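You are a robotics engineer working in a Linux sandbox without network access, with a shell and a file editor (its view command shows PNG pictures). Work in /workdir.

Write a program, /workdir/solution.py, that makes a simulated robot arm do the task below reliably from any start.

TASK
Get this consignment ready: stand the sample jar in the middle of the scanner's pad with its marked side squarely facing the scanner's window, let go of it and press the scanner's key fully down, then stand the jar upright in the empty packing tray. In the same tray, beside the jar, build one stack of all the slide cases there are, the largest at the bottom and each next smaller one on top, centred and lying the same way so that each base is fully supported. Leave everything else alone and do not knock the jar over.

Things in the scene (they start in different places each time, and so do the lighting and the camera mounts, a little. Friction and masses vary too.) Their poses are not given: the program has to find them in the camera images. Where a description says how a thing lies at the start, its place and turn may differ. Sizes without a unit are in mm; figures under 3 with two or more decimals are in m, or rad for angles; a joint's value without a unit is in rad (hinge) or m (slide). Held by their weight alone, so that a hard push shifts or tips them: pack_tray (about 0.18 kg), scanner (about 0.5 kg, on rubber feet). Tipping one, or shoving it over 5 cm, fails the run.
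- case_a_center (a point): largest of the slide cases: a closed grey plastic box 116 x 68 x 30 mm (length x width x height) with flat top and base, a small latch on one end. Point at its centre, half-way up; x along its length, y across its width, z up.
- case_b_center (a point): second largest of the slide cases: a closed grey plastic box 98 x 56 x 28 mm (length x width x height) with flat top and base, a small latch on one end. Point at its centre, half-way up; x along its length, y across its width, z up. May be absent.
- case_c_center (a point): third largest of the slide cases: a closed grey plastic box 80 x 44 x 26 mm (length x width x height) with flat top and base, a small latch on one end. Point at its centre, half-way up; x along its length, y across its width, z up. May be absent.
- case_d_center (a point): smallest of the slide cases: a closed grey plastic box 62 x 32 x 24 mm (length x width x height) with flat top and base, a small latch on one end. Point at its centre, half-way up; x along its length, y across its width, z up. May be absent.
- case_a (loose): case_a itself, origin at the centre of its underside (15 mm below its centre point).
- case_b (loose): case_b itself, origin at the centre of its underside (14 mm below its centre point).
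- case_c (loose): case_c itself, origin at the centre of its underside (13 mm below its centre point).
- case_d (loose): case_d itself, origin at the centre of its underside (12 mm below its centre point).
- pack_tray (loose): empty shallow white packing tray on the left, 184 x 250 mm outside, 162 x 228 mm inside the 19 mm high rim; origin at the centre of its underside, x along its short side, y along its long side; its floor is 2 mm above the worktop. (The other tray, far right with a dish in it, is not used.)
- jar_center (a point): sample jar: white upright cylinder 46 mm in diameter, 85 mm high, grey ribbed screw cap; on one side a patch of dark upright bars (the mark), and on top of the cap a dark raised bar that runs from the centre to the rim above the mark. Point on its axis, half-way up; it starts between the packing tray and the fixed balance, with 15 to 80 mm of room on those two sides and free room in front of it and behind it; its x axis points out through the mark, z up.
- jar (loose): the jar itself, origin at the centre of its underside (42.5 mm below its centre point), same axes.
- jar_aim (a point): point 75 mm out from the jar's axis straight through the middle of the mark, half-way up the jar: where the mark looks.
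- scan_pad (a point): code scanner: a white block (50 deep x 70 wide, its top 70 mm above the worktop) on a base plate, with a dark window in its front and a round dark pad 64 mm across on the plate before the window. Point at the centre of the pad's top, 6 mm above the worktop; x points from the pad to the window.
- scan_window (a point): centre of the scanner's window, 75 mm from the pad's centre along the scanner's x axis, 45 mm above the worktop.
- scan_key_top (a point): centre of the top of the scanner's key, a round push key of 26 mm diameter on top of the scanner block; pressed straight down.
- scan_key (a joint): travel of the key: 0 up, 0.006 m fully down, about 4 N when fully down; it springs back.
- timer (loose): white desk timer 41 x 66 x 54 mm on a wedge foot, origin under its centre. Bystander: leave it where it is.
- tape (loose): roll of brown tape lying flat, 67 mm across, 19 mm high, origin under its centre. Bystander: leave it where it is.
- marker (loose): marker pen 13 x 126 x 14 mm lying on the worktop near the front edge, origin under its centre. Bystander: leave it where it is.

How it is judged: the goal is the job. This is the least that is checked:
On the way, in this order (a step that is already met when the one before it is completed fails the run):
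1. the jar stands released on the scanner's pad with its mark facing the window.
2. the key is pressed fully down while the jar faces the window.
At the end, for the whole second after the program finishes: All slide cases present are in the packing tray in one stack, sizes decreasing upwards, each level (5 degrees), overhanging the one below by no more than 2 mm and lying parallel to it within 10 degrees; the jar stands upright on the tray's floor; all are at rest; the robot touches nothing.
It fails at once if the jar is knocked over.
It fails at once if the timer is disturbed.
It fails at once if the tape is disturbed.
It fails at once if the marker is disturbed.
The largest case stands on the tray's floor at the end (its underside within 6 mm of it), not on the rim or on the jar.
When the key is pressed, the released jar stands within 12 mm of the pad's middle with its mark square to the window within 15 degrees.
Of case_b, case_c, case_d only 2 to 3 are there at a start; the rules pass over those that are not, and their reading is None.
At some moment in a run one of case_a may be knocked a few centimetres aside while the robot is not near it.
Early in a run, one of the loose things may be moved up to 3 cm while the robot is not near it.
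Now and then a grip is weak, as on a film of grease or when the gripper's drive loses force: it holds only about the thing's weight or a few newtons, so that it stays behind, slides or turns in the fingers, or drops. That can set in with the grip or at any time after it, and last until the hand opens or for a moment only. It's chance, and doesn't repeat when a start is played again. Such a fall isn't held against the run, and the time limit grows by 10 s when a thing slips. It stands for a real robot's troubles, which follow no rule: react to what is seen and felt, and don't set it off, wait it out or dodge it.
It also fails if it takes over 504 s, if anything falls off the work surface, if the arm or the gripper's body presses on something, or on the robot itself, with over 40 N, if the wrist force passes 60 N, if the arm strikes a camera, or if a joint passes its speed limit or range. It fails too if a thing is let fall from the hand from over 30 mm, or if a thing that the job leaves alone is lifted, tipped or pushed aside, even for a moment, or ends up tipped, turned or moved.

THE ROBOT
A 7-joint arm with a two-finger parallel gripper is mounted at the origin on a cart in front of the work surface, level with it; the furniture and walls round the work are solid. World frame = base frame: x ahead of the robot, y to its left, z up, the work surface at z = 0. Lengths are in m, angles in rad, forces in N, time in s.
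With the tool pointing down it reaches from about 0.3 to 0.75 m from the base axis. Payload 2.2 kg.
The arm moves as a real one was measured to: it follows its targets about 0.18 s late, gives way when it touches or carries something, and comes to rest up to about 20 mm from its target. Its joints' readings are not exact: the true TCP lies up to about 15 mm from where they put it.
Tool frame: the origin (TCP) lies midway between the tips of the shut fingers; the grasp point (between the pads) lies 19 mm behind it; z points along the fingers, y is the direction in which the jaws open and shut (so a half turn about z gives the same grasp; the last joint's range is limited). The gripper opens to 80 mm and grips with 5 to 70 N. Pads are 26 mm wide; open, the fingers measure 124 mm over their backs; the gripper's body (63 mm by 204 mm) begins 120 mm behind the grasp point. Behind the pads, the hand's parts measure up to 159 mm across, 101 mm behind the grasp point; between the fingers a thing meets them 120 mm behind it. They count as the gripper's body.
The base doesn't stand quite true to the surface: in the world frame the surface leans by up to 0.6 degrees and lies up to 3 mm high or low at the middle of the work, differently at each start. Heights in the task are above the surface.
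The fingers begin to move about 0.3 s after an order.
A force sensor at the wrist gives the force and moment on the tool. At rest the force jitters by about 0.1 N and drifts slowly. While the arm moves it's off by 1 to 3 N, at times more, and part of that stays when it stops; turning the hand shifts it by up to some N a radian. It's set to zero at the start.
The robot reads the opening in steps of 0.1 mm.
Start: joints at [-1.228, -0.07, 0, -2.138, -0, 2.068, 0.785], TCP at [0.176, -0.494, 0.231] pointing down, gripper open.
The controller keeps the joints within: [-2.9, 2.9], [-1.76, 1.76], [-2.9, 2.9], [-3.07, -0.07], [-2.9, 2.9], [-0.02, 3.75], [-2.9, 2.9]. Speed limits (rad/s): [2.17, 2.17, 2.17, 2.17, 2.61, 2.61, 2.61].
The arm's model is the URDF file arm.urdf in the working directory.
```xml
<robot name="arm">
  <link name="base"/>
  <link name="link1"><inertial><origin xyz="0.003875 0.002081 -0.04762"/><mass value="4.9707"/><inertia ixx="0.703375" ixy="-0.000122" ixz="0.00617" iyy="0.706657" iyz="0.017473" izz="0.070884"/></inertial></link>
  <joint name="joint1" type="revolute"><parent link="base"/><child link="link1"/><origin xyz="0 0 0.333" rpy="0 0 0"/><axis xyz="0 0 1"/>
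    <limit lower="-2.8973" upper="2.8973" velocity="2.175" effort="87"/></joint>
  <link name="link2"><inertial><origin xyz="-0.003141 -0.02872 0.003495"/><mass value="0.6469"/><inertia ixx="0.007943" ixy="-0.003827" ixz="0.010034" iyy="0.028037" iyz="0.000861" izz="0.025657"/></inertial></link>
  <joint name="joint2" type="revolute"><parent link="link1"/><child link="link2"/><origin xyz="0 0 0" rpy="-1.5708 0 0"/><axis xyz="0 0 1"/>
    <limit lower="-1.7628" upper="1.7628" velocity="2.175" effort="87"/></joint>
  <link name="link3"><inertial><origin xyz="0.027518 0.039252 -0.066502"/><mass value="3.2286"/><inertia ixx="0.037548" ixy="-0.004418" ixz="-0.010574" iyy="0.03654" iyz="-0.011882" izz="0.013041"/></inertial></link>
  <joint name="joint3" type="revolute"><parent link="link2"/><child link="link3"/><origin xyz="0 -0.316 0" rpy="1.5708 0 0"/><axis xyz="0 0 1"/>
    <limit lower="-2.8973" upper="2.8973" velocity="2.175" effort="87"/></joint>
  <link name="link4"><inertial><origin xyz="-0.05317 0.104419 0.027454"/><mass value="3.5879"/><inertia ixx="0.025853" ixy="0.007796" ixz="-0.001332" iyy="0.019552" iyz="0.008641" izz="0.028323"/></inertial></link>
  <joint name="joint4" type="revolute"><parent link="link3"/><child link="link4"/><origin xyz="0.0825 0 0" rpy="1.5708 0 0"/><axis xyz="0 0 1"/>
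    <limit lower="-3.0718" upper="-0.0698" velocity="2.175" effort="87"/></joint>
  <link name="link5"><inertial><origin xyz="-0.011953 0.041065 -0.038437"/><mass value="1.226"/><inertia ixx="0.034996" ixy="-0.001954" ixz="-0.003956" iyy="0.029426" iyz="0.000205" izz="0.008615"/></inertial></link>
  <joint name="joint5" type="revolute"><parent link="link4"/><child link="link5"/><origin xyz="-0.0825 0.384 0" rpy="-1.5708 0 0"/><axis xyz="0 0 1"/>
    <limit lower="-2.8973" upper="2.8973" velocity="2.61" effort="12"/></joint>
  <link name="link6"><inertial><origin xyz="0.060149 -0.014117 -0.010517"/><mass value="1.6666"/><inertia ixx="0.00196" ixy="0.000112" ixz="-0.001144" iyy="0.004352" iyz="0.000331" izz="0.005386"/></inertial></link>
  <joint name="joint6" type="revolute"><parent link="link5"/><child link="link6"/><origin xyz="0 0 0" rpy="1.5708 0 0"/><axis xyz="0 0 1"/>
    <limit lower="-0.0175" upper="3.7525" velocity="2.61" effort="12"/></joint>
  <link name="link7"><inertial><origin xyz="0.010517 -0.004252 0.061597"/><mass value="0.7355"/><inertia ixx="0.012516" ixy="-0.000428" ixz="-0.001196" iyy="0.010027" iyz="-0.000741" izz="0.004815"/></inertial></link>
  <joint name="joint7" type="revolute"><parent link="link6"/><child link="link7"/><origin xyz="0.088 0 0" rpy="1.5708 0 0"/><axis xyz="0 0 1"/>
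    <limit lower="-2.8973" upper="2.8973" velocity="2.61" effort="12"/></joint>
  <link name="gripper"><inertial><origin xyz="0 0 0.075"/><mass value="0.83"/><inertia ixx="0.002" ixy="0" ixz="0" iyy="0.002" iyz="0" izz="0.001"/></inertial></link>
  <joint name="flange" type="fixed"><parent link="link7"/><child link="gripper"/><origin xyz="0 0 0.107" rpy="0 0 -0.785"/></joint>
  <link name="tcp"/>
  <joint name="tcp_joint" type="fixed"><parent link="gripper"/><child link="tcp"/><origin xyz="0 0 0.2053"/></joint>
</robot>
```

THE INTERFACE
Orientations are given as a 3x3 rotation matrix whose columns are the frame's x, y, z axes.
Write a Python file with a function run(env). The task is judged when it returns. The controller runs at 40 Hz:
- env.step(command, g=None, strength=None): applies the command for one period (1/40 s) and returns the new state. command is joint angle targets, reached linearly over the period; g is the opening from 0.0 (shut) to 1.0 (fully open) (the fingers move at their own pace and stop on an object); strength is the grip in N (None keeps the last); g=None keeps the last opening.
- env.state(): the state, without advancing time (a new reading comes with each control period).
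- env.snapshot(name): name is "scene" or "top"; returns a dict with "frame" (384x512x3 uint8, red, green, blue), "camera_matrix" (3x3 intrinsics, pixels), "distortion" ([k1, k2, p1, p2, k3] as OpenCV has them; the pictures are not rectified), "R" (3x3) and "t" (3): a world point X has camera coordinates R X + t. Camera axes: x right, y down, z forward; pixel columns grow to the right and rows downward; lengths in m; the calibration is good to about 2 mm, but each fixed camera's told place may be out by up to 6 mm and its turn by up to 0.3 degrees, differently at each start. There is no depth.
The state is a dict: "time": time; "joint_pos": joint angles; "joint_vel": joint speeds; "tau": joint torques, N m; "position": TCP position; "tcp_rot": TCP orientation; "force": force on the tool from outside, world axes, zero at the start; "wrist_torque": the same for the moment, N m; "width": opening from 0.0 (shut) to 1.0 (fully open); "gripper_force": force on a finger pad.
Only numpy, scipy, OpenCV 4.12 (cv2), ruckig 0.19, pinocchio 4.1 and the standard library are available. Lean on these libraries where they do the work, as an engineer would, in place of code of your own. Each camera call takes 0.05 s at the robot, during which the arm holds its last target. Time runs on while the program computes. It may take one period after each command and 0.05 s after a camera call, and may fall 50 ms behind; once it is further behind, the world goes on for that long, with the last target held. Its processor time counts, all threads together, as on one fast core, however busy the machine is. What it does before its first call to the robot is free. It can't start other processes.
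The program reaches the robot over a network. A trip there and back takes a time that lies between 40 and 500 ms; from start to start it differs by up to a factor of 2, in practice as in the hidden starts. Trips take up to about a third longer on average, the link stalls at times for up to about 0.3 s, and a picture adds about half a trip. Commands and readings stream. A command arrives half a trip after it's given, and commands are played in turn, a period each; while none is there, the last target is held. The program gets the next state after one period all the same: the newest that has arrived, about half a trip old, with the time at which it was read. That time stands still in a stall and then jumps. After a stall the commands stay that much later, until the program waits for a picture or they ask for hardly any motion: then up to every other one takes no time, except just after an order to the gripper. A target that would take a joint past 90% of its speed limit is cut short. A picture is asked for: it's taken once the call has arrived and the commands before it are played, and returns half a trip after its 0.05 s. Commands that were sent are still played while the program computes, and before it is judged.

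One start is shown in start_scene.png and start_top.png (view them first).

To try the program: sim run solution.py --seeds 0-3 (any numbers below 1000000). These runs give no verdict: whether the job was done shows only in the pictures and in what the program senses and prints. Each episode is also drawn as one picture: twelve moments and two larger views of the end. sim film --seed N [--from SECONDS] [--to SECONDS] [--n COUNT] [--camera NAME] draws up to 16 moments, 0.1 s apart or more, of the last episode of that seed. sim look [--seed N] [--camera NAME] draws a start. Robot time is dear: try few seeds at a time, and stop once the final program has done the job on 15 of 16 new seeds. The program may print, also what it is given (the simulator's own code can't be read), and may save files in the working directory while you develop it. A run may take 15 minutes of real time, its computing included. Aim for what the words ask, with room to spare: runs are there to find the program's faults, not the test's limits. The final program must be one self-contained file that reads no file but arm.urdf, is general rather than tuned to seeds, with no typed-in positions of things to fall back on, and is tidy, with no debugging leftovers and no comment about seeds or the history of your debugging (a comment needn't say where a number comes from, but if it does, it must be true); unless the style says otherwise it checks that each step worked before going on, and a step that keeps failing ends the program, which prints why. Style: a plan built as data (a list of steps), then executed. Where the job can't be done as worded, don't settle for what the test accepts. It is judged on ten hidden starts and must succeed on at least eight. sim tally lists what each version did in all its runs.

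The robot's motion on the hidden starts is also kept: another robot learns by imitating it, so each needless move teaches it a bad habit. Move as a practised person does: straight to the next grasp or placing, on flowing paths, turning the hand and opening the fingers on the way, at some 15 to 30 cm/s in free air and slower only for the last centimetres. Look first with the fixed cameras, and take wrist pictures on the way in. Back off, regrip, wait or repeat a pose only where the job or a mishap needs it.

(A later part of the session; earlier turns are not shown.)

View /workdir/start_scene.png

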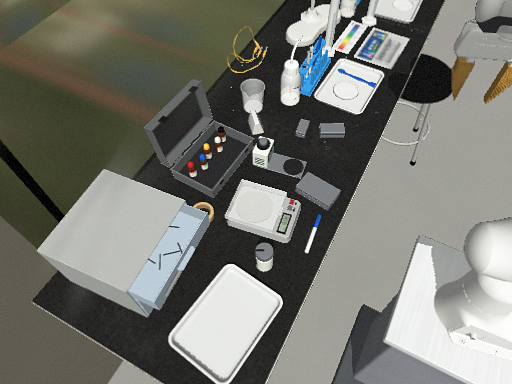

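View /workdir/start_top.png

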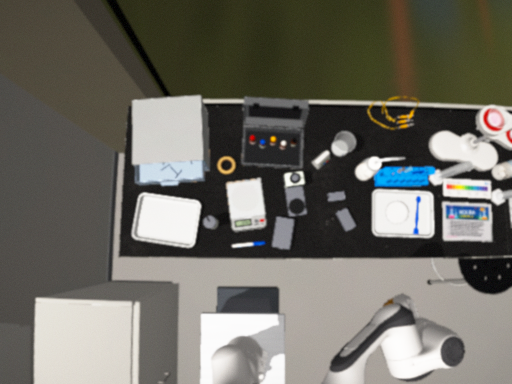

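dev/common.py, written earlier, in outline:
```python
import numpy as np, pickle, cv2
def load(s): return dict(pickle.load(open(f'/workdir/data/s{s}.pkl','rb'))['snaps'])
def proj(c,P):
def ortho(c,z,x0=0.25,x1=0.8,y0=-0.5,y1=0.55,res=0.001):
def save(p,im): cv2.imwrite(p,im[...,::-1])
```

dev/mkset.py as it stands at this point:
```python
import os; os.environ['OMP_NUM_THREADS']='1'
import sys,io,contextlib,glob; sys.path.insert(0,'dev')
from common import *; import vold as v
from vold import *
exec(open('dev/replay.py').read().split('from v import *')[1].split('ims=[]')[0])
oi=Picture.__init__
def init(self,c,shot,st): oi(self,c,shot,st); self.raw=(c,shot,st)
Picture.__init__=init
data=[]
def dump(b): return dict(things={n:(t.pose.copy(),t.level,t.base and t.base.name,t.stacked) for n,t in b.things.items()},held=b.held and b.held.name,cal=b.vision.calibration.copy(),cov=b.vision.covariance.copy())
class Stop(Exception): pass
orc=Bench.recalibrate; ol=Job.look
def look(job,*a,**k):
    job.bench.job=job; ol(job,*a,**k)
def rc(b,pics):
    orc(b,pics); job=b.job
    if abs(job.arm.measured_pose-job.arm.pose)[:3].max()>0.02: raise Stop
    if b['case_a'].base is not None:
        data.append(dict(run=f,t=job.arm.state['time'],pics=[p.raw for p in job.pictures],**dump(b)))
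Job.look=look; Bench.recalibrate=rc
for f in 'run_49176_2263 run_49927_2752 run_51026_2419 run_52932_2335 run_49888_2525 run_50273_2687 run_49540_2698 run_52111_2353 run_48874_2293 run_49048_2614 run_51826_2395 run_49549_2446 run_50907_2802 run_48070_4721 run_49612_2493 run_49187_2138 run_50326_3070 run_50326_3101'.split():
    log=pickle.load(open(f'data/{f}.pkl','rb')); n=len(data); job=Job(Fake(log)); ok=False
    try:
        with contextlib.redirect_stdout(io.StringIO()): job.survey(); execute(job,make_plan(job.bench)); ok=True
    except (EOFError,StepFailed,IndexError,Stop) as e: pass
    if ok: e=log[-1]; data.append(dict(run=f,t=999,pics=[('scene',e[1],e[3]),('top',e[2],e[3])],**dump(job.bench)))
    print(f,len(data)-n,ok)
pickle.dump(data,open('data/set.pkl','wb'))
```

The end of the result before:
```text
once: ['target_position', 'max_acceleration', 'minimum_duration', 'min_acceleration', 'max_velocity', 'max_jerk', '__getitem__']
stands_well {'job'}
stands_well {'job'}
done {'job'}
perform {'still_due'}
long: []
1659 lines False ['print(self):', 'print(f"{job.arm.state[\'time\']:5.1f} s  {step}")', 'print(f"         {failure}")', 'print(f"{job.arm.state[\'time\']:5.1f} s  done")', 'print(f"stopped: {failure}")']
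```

```bash
cd /workdir; sed -i 's/max()>0.02: raise Stop/max()>0.14: raise Stop/' dev/mkset.py; python3 dev/mkset.py | tr '\n' ';'; cat > dev/evalset.py <<'EOF'
import os; os.environ['OMP_NUM_THREADS']='1'
import sys,io,contextlib; sys.path.insert(0,'dev')
from common import *; from v import *
D=pickle.load(open('data/set.pkl','rb'))
MK=dict(tray=make_tray,balance=make_balance,scanner=make_scanner,jar=make_jar,drawers=make_drawers)
def build(d):
    b=Bench(); b.vision.calibration=d['cal'].copy(); b.vision.covariance=d['cov'].copy()
    for n,(pose,level,base,st) in d['things'].items():
        t=MK[n]() if n in MK else make_case(n); t.pose=pose.copy(); t.level=level; b.things[n]=t
    b.cases=[b[n] for n in CASE_SIZES if n in b.things]
    for n,(pose,level,base,st) in d['things'].items(): b[n].base=base and b[base]; b[n].stacked=b[n].base in b.cases
    b.held=d['held'] and b[d['held']]
    P=[Picture(*p) for p in d['pics']]; return b,P,{p:b.arm_clear(p) for p in P}
def run1(b,t,P,C):
    p0=t.pose.copy(); s=io.StringIO()
    with contextlib.redirect_stdout(s): r=b.track(t,P,C)
    return r,np.round((t.pose-p0)*[1e3,1e3,57.3],1),s.getvalue().split('share')[1].split(' moved')[0]+' '+s.getvalue().split('moved')[1].split('\n')[0]
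if __name__=='__main__':
  for i,d in enumerate(D):
    b,P,C=build(d); a=b['case_a']; near=distance(b.vision.arm_frame(P[0].q).translation,a.pose)
    line=f"{i:3d} {d['run'][4:]} {d['t']:4.0f} {len(P)}p n{len(b.load_on(a))} {'HOVER' if near<SHADED else 'clear'} "
    if not near<SHADED: run1(b,b['tray'],P,C)
    r,m,s=run1(b,a,P,C); line+=f"a:{r!s:5}{s}"+(f' =>{m}' if abs(m).max()>4 else '')
    if b.load_on(a) and not near<SHADED:
        top=b.load_on(a)[-1]; r,m,s=run1(b,top,P,C); line+=f" | top:{r!s:5}{s}"+(f' =>{m}' if m.any() else '')
    print(line)
EOF
python3 dev/evalset.py
```

```text
run_49176_2263 6 True;run_49927_2752 0 False;run_51026_2419 6 True;run_52932_2335 0 False;run_49888_2525 0 False;run_50273_2687 8 True;run_49540_2698 8 True;run_52111_2353 4 False;run_48874_2293 7 True;run_49048_2614 8 True;run_51826_2395 8 True;run_49549_2446 7 True;run_50907_2802 11 True;run_48070_4721 23 False;run_49612_2493 3 False;run_49187_2138 1 False;run_50326_3070 4 False;run_50326_3101 1 False;  0 49176_2263   42 1p n0 clear a:True  1.00 q 0.80 0.80 doubt 0.7  [ 1.6 -0.1  0.3]
  1 49176_2263   47 1p n0 HOVER a:True  0.59 q 0.90 0.90 doubt 0.9  [ 2.  -0.8  0.1]
  2 49176_2263   53 1p n1 clear a:True  0.92 q 0.17 0.17 doubt 1.1  [ 0.1 -2.5  1.1] =>[ 19.4 -11.8   1.5] | top:True  1.00 q 0.89 0.89 doubt 0.7  [-1.8  1.5 -0.6]
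  3 49176_2263   60 1p n1 HOVER a:True  0.72 q 0.94 0.94 doubt 0.7  [ 0.4 -0.3 -0.1]
  4 49176_2263   64 1p n2 clear a:True  0.94 q 0.85 0.85 doubt 0.7  [ 0.2 -0.2 -0. ] | top:True  1.00 q 0.93 0.93 doubt 0.7  [-0.7  1.2  0.1]
  5 49176_2263  999 2p n2 clear a:True  0.94 q 0.89 0.89 doubt 0.5  [-0.6  0.5 -0. ] | top:True  1.00 q 0.82 0.82 doubt 0.5  [-0.5  1.2  0.1]
  6 51026_2419   45 1p n0 clear a:True  1.00 q 0.98 0.98 doubt 0.7  [-0.1  0.9  0.2]
  7 51026_2419   53 1p n0 HOVER a:True  0.64 q 0.99 0.99 doubt 0.7  [0.4 0.4 0.2]
  8 51026_2419   59 1p n1 clear a:True  0.84 q 0.98 0.98 doubt 0.7  [-0.1  1.   0.2] | top:True  1.00 q 0.83 0.83 doubt 0.7  [ 3.9 -2.5 -0. ]
  9 51026_2419   64 1p n1 HOVER a:True  0.72 q 0.96 0.96 doubt 0.7  [0.1 0.6 0.1]
 10 51026_2419   70 1p n2 clear a:True  0.85 q 0.97 0.97 doubt 0.7  [-0.   1.   0.2] | top:True  1.00 q 0.89 0.89 doubt 0.8  [ 1.6 -1.9 -0.4]
 11 51026_2419  999 2p n2 clear a:True  0.85 q 0.98 0.98 doubt 0.5  [-0.2  0.9  0.1] | top:True  1.00 q 0.67 0.67 doubt 0.6  [ 0.9 -0.8 -0.3]
 12 50273_2687   43 1p n0 clear a:True  1.00 q 0.98 0.98 doubt 0.7  [ 1.5  0.4 -0.2]
 13 50273_2687   48 1p n0 HOVER a:True  0.70 q 0.96 0.96 doubt 0.9  [ 1.9  0.7 -0.1]
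 14 50273_2687   55 1p n1 clear a:True  0.70 q 0.98 0.98 doubt 0.8  [ 1.1  1.1 -0.1] | top:True  1.00 q 1.00 1.00 doubt 0.7  [ 0.3  1.1 -0. ]
 15 50273_2687   60 1p n1 HOVER a:True  0.36 q 0.90 0.90 doubt 1.1  [ 2.8  0.6 -0.1]
 16 50273_2687   67 1p n2 clear a:True  0.71 q 0.98 0.98 doubt 0.8  [ 1.2  1.  -0.1] | top:True  1.00 q 0.88 0.88 doubt 0.7  [ 0.8 -0.9  0.2]
 17 50273_2687   73 1p n2 HOVER a:True  0.42 q 0.88 0.88 doubt 1.0  [2.5 0.7 0.2]
 18 50273_2687   78 1p n3 clear a:True  0.71 q 0.98 0.98 doubt 0.8  [ 1.3  0.9 -0. ] | top:True  1.00 q 0.90 0.90 doubt 0.8  [-0.5 -0.8  0.2]
 19 50273_2687  999 2p n3 clear a:True  0.71 q 0.98 0.98 doubt 0.8  [ 1.4  0.9 -0. ] | top:True  1.00 q 0.78 0.78 doubt 0.6  [-0.6 -0.2  0.2]
 20 49540_2698   43 1p n0 clear a:True  1.00 q 0.96 0.96 doubt 0.7  [ 1.2 -0.1  0. ]
 21 49540_2698   48 1p n0 HOVER a:True  0.68 q 0.95 0.95 doubt 0.8  [ 1.9  0.2 -0.1]
 22 49540_2698   54 1p n1 clear a:True  0.71 q 0.92 0.92 doubt 1.0  [-1.  -2.9 -0.2] | top:True  1.00 q 0.97 0.97 doubt 0.7  [0.1 0.2 0.4]
 23 49540_2698   59 1p n1 HOVER a:True  0.44 q 1.00 1.00 doubt 1.2  [ 0.1 -3.  -0.2]
 24 49540_2698   65 1p n2 clear a:True  0.71 q 0.89 0.89 doubt 1.0  [-1.  -2.8 -0.2] | top:True  1.00 q 0.88 0.88 doubt 0.7  [2.9 3.4 0.7]
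 25 49540_2698   71 1p n2 HOVER a:True  0.52 q 0.96 0.96 doubt 1.0  [-0.  -2.8 -0.2]
 26 49540_2698   76 1p n3 clear a:True  0.71 q 0.89 0.89 doubt 1.0  [-0.9 -2.8 -0.2] | top:False 1.00 q 0.89 0.89 doubt 0.7  [3.8 3.6 0. ]
 27 49540_2698  999 2p n3 clear a:True  0.71 q 0.88 0.88 doubt 0.9  [-0.8 -2.9 -0.3] | top:True  1.00 q 0.75 0.75 doubt 0.7  [3.5 3.7 0. ] =>[3.5 3.7 0. ]
 28 52111_2353   45 1p n0 clear a:True  1.00 q 0.98 0.98 doubt 0.7  [ 1.4  0.2 -0.8]
 29 52111_2353   51 1p n0 HOVER a:True  0.71 q 0.57 0.57 doubt 2.9  [ 2.1  0.4 -0.8]
 30 52111_2353   59 1p n1 clear a:True  0.70 q 0.99 0.99 doubt 1.0  [ 2.   0.6 -0.7] | top:True  1.00 q 0.98 0.98 doubt 0.7  [-0.3 -0.4  0.4]
 31 52111_2353   65 1p n1 HOVER a:True  0.43 q 0.62 0.62 doubt 1.3  [ 2.4  0.6 -0.8]
 32 48874_2293   42 1p n0 clear a:True  1.00 q 0.10 0.10 doubt 1.7  [ 5.7  0.7 -1.3] =>[-40.   -4.7  -3.9]
 33 48874_2293   47 1p n0 HOVER a:True  0.41 q 1.00 1.00 doubt 1.0  [ 0.4 -0.7  0. ]
 34 48874_2293   53 1p n1 clear a:True  0.87 q 0.96 0.96 doubt 0.7  [ 0.  0. -0.] | top:True  1.00 q 0.53 0.53 doubt 0.7  [ 1.5 -2.5 -0.2]
 35 48874_2293   54 2p n1 clear a:True  0.87 q 0.97 0.97 doubt 0.6  [-0.7  0.5 -0. ] | top:True  1.00 q 0.48 0.48 doubt 0.6  [ 1.7 -2.  -0.5] =>[ 2.8 -1.7 -0.3]
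 36 48874_2293   61 1p n1 HOVER a:True  0.51 q 1.00 1.00 doubt 1.0  [ 0.4 -0.8  0.1]
 37 48874_2293   66 1p n2 clear a:True  0.84 q 0.95 0.95 doubt 0.8  [-0.  -0.2 -0.1] | top:True  1.00 q 0.83 0.83 doubt 0.7  [ 1.2 -1.9  0. ]
 38 48874_2293  999 2p n2 clear a:True  0.84 q 0.96 0.96 doubt 0.6  [-0.5  0.2 -0.1] | top:True  1.00 q 0.54 0.54 doubt 0.6  [ 1.  -0.7 -0.1]
 39 49048_2614   41 1p n0 clear a:True  1.00 q 0.98 0.98 doubt 0.7  [ 2.2  0.3 -0.6]
 40 49048_2614   46 1p n0 HOVER a:True  0.59 q 0.97 0.97 doubt 0.9  [ 3.1 -0.1  0.1]
 41 49048_2614   52 1p n1 clear a:True  0.71 q 0.98 0.98 doubt 0.7  [ 1.5  1.  -0.5] | top:True  1.00 q 0.99 0.99 doubt 0.6  [-0.2  0.7  0.3]
 42 49048_2614   57 1p n1 HOVER a:False 0.37 q 0.97 0.97 doubt 1.2  [3.8 0.1 0.7]
 43 49048_2614   63 1p n2 clear a:True  0.71 q 0.96 0.96 doubt 0.7  [ 1.6  0.9 -0.5] | top:True  1.00 q 0.82 0.82 doubt 0.7  [ 0.2 -1.2  0.2]
 44 49048_2614   69 1p n2 HOVER a:False 0.44 q 1.00 1.00 doubt 1.1  [4.4 0.5 1.2]
 45 49048_2614   74 1p n3 clear a:True  0.71 q 0.96 0.96 doubt 0.7  [ 1.7  0.9 -0.4] | top:True  1.00 q 0.89 0.89 doubt 0.7  [-1.1 -1.1  0.1]
 46 49048_2614  999 2p n3 clear a:True  0.71 q 0.97 0.97 doubt 0.7  [ 1.6  1.  -0.4] | top:True  1.00 q 0.82 0.82 doubt 0.5  [-1.1 -1.1  0.1]
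 47 51826_2395   43 1p n0 clear a:True  1.00 q 0.95 0.95 doubt 0.6  [ 1.  -0.2  0.1]
 48 51826_2395   49 1p n0 HOVER a:True  0.45 q 0.92 0.92 doubt 0.9  [ 2.1 -0.5  0.1]
 49 51826_2395   55 1p n1 clear a:True  0.69 q 0.92 0.92 doubt 0.9  [ 1.1 -0.7  0. ] | top:True  1.00 q 0.91 0.91 doubt 0.6  [0.1 0.5 0.3]
 50 51826_2395   60 1p n1 clear a:True  0.69 q 0.92 0.92 doubt 0.9  [ 1.1 -0.7  0. ] | top:True  1.00 q 0.91 0.91 doubt 0.6  [0.1 0.5 0.3]
 51 51826_2395   66 1p n1 HOVER a:True  0.34 q 0.97 0.97 doubt 1.0  [ 2.3 -0.7 -0.1]
 52 51826_2395   71 1p n2 clear a:True  0.69 q 0.92 0.92 doubt 0.8  [ 1.1 -0.7  0.1] | top:False 1.00 q 0.45 0.45 doubt 0.7  [ 1.6 -2.1  0.1]
 53 51826_2395   72 2p n2 clear a:True  0.69 q 0.94 0.94 doubt 0.6  [0.5 0.  0.1] | top:True  1.00 q 0.69 0.69 doubt 0.6  [0.1 0.6 0.1]
 54 51826_2395  999 2p n2 clear a:True  0.69 q 0.94 0.94 doubt 0.6  [0.5 0.  0.1] | top:True  1.00 q 0.70 0.70 doubt 0.6  [-0.6  1.4  0. ]
 55 49549_2446   45 1p n0 clear a:True  1.00 q 0.97 0.97 doubt 0.7  [ 0.7  0.6 -0.3]
 56 49549_2446   50 1p n0 HOVER a:True  0.66 q 0.99 0.99 doubt 0.9  [ 1.7  0.3 -0.3]
 57 49549_2446   55 2p n0 clear a:True  1.00 q 0.96 0.96 doubt 0.5  [ 1.5  0.7 -0.3]
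 58 49549_2446   64 1p n1 clear a:True  0.69 q 0.98 0.98 doubt 0.7  [ 1.4  1.2 -0.3] | top:True  1.00 q 0.97 0.97 doubt 0.7  [ 0.6 -0.2  0.1]
 59 49549_2446   71 1p n1 HOVER a:True  0.40 q 1.00 1.00 doubt 1.0  [ 2.7  0.5 -0.3]
 60 49549_2446   74 1p n2 clear a:True  0.70 q 0.98 0.98 doubt 0.7  [ 1.4  1.1 -0.3] | top:False 1.00 q 0.86 0.86 doubt 0.8  [-4.5  0.2  1.7]
 61 49549_2446  999 2p n2 clear a:True  0.70 q 0.96 0.96 doubt 0.6  [ 1.4  1.1 -0.3] | top:True  1.00 q 0.79 0.79 doubt 0.6  [-1.7 -1.5  0.3]
 62 50907_2802   41 1p n0 clear a:True  1.00 q 0.88 0.88 doubt 0.7  [ 3.7 -0.2 -0.1]
 63 50907_2802   46 1p n0 HOVER a:True  0.72 q 0.82 0.82 doubt 1.1  [ 3.6 -0.6 -0.2]
 64 50907_2802   53 1p n1 clear a:True  0.71 q 0.44 0.44 doubt 4.7  [5.8 3.9 0.6] =>[24.  17.2  0.9] | top:True  1.00 q 0.74 0.74 doubt 0.8  [ 0.1 -1.7  0. ]
 65 50907_2802   58 1p n1 HOVER a:True  0.47 q 0.81 0.81 doubt 3.6  [ 0.7  0.4 -0. ]
 66 50907_2802   59 2p n1 HOVER a:True  0.39 q 0.98 0.98 doubt 3.6  [ 0.7  0.3 -0. ]
 67 50907_2802   62 1p n2 HOVER a:True  0.37 q 0.98 0.98 doubt 3.6  [0.7 0.3 0. ]
 68 50907_2802   70 1p n2 clear a:True  0.68 q 0.83 0.83 doubt 1.1  [0.1 0.5 0. ] | top:True  1.00 q 0.90 0.90 doubt 0.7  [ 0.4 -0.  -0.4]
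 69 50907_2802   75 1p n2 HOVER a:True  0.54 q 0.86 0.86 doubt 3.6  [0.8 0.3 0. ]
 70 50907_2802   76 2p n2 HOVER a:True  0.54 q 0.87 0.87 doubt 3.0  [0.8 0.3 0. ]
 71 50907_2802   80 1p n3 clear a:True  0.68 q 0.83 0.83 doubt 1.0  [0.4 0.4 0. ] | top:True  1.00 q 0.74 0.74 doubt 0.8  [ 3.9 -0.2 -0.1]
 72 50907_2802  999 2p n3 clear a:True  0.68 q 0.87 0.87 doubt 0.8  [ 0.1  0.5 -0. ] | top:True  1.00 q 0.65 0.65 doubt 0.6  [ 2.6  0.3 -0.2]
 73 48070_4721   39 1p n0 clear a:True  1.00 q 0.97 0.97 doubt 0.7  [ 0.9  0.6 -0.1]
 74 48070_4721   45 1p n0 HOVER a:True  0.70 q 0.81 0.81 doubt 0.9  [ 1. -0. -0.]
 75 48070_4721   51 1p n1 clear a:True  0.70 q 0.72 0.72 doubt 1.0  [1.1 0.3 0.1] | top:True  1.00 q 0.79 0.79 doubt 0.7  [-0.2  0.3 -0.4]
 76 48070_4721   56 1p n1 HOVER a:True  0.43 q 0.79 0.79 doubt 1.2  [1.3 0.5 0.2]
 77 48070_4721   63 1p n2 clear a:True  0.70 q 0.74 0.74 doubt 0.9  [ 6.5 -0.2  0.2] =>[ 6.5 -0.2  0.2] | top:True  1.00 q 0.73 0.73 doubt 0.7  [1.5 0.9 0.1]
 78 48070_4721   66 1p n2 HOVER a:True  0.57 q 0.69 0.69 doubt 3.1  [2.9 0.8 0.5]
 79 48070_4721   67 2p n2 HOVER a:False 0.57 q 0.73 0.73 doubt 1.1  [7.2 0.5 0.5]
 80 48070_4721   75 1p n2 clear a:True  0.70 q 0.74 0.74 doubt 0.9  [ 6.6 -0.2  0.2] =>[ 6.6 -0.2  0.2] | top:False 1.00 q 0.52 0.52 doubt 0.8  [ 5.5 -0.3 -0.5]
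 81 48070_4721   80 1p n2 HOVER a:False 0.49 q 0.70 0.70 doubt 3.2  [3.9 0.3 0.9]
 82 48070_4721   81 2p n2 HOVER a:False 0.49 q 0.74 0.74 doubt 1.2  [7.2 0.2 0.7]
 83 48070_4721   88 2p n2 clear a:True  0.70 q 0.79 0.79 doubt 0.7  [ 6.  -0.4  0.4] =>[ 6.  -0.4  0.4] | top:True  1.00 q 0.34 0.34 doubt 0.8  [ 5.   0.9 -0.5]
 84 48070_4721   91 1p n2 clear a:True  0.70 q 0.75 0.75 doubt 0.9  [ 6.7 -0.2  0.3] =>[ 6.7 -0.2  0.3] | top:False 1.00 q 0.52 0.52 doubt 0.8  [ 5.4 -0.4 -0.4]
 85 48070_4721   99 1p n2 HOVER a:False 0.49 q 0.69 0.69 doubt 3.2  [3.8 0.2 0.8]
 86 48070_4721   99 2p n2 HOVER a:False 0.49 q 0.75 0.75 doubt 1.1  [7.3 0.2 0.6]
 87 48070_4721  106 2p n2 clear a:True  0.70 q 0.79 0.79 doubt 0.7  [ 6.  -0.3  0.4] =>[ 6.  -0.3  0.4] | top:True  1.00 q 0.33 0.33 doubt 0.8  [ 4.7  0.9 -0.6]
 88 48070_4721  109 1p n2 clear a:True  0.70 q 0.74 0.74 doubt 0.8  [ 6.6 -0.3  0.3] =>[ 6.6 -0.3  0.3] | top:False 1.00 q 0.52 0.52 doubt 0.8  [ 5.5 -0.2 -0.5]
 89 48070_4721  115 1p n2 HOVER a:False 0.49 q 0.70 0.70 doubt 3.2  [4.1 0.1 1. ]
 90 48070_4721  116 2p n2 HOVER a:False 0.49 q 0.74 0.74 doubt 1.2  [7.3 0.  0.7]
 91 48070_4721  123 2p n2 clear a:True  0.70 q 0.79 0.79 doubt 0.7  [ 6.  -0.3  0.4] =>[ 6.  -0.3  0.4] | top:True  1.00 q 0.35 0.35 doubt 0.8  [ 5.1  0.7 -0.6]
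 92 48070_4721  126 1p n2 clear a:True  0.70 q 0.75 0.75 doubt 0.9  [ 6.8 -0.2  0.3] =>[ 6.8 -0.2  0.3] | top:False 1.00 q 0.52 0.52 doubt 0.8  [ 5.4 -0.3 -0.5]
 93 48070_4721  131 1p n2 HOVER a:False 0.49 q 0.68 0.68 doubt 3.2  [4.  0.3 1. ]
 94 48070_4721  131 2p n2 HOVER a:False 0.49 q 0.74 0.74 doubt 1.2  [7.2 0.1 0.7]
 95 48070_4721  138 2p n2 clear a:True  0.70 q 0.79 0.79 doubt 0.7  [ 6.  -0.3  0.4] =>[ 6.  -0.3  0.4] | top:True  1.00 q 0.33 0.33 doubt 0.8  [ 4.6  0.9 -0.6]
 96 49612_2493   42 1p n0 clear a:True  1.00 q 0.91 0.91 doubt 0.7  [-0.9  0.1 -0.1]
 97 49612_2493   50 2p n0 clear a:True  1.00 q 0.95 0.95 doubt 0.5  [-1.2  0.2 -0.1]
 98 49612_2493   55 1p n0 clear a:True  1.00 q 0.91 0.91 doubt 0.7  [-0.8  0.1 -0.1]
 99 49187_2138   54 1p n0 clear a:True  1.00 q 0.97 0.97 doubt 0.7  [0.5 0.2 0.2]
100 50326_3070   52 1p n0 clear a:True  1.00 q 0.83 0.83 doubt 0.7  [ 0.6 -0.2 -0. ]
101 50326_3070   58 1p n0 HOVER a:True  0.69 q 0.93 0.93 doubt 1.0  [ 1.8 -1.3  0. ]
102 50326_3070   63 2p n0 clear a:True  1.00 q 0.85 0.85 doubt 0.5  [-0.2 -0.1 -0.8]
103 50326_3070   73 2p n0 HOVER a:True  1.00 q 0.81 0.81 doubt 0.7  [ 0.2 -0.1 -0.8]
104 50326_3101   44 1p n0 clear a:True  1.00 q 0.04 0.04 doubt 5.5  [ 9.7  2.1 -2.1] =>[-25.5 -34.1   1.1]
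```

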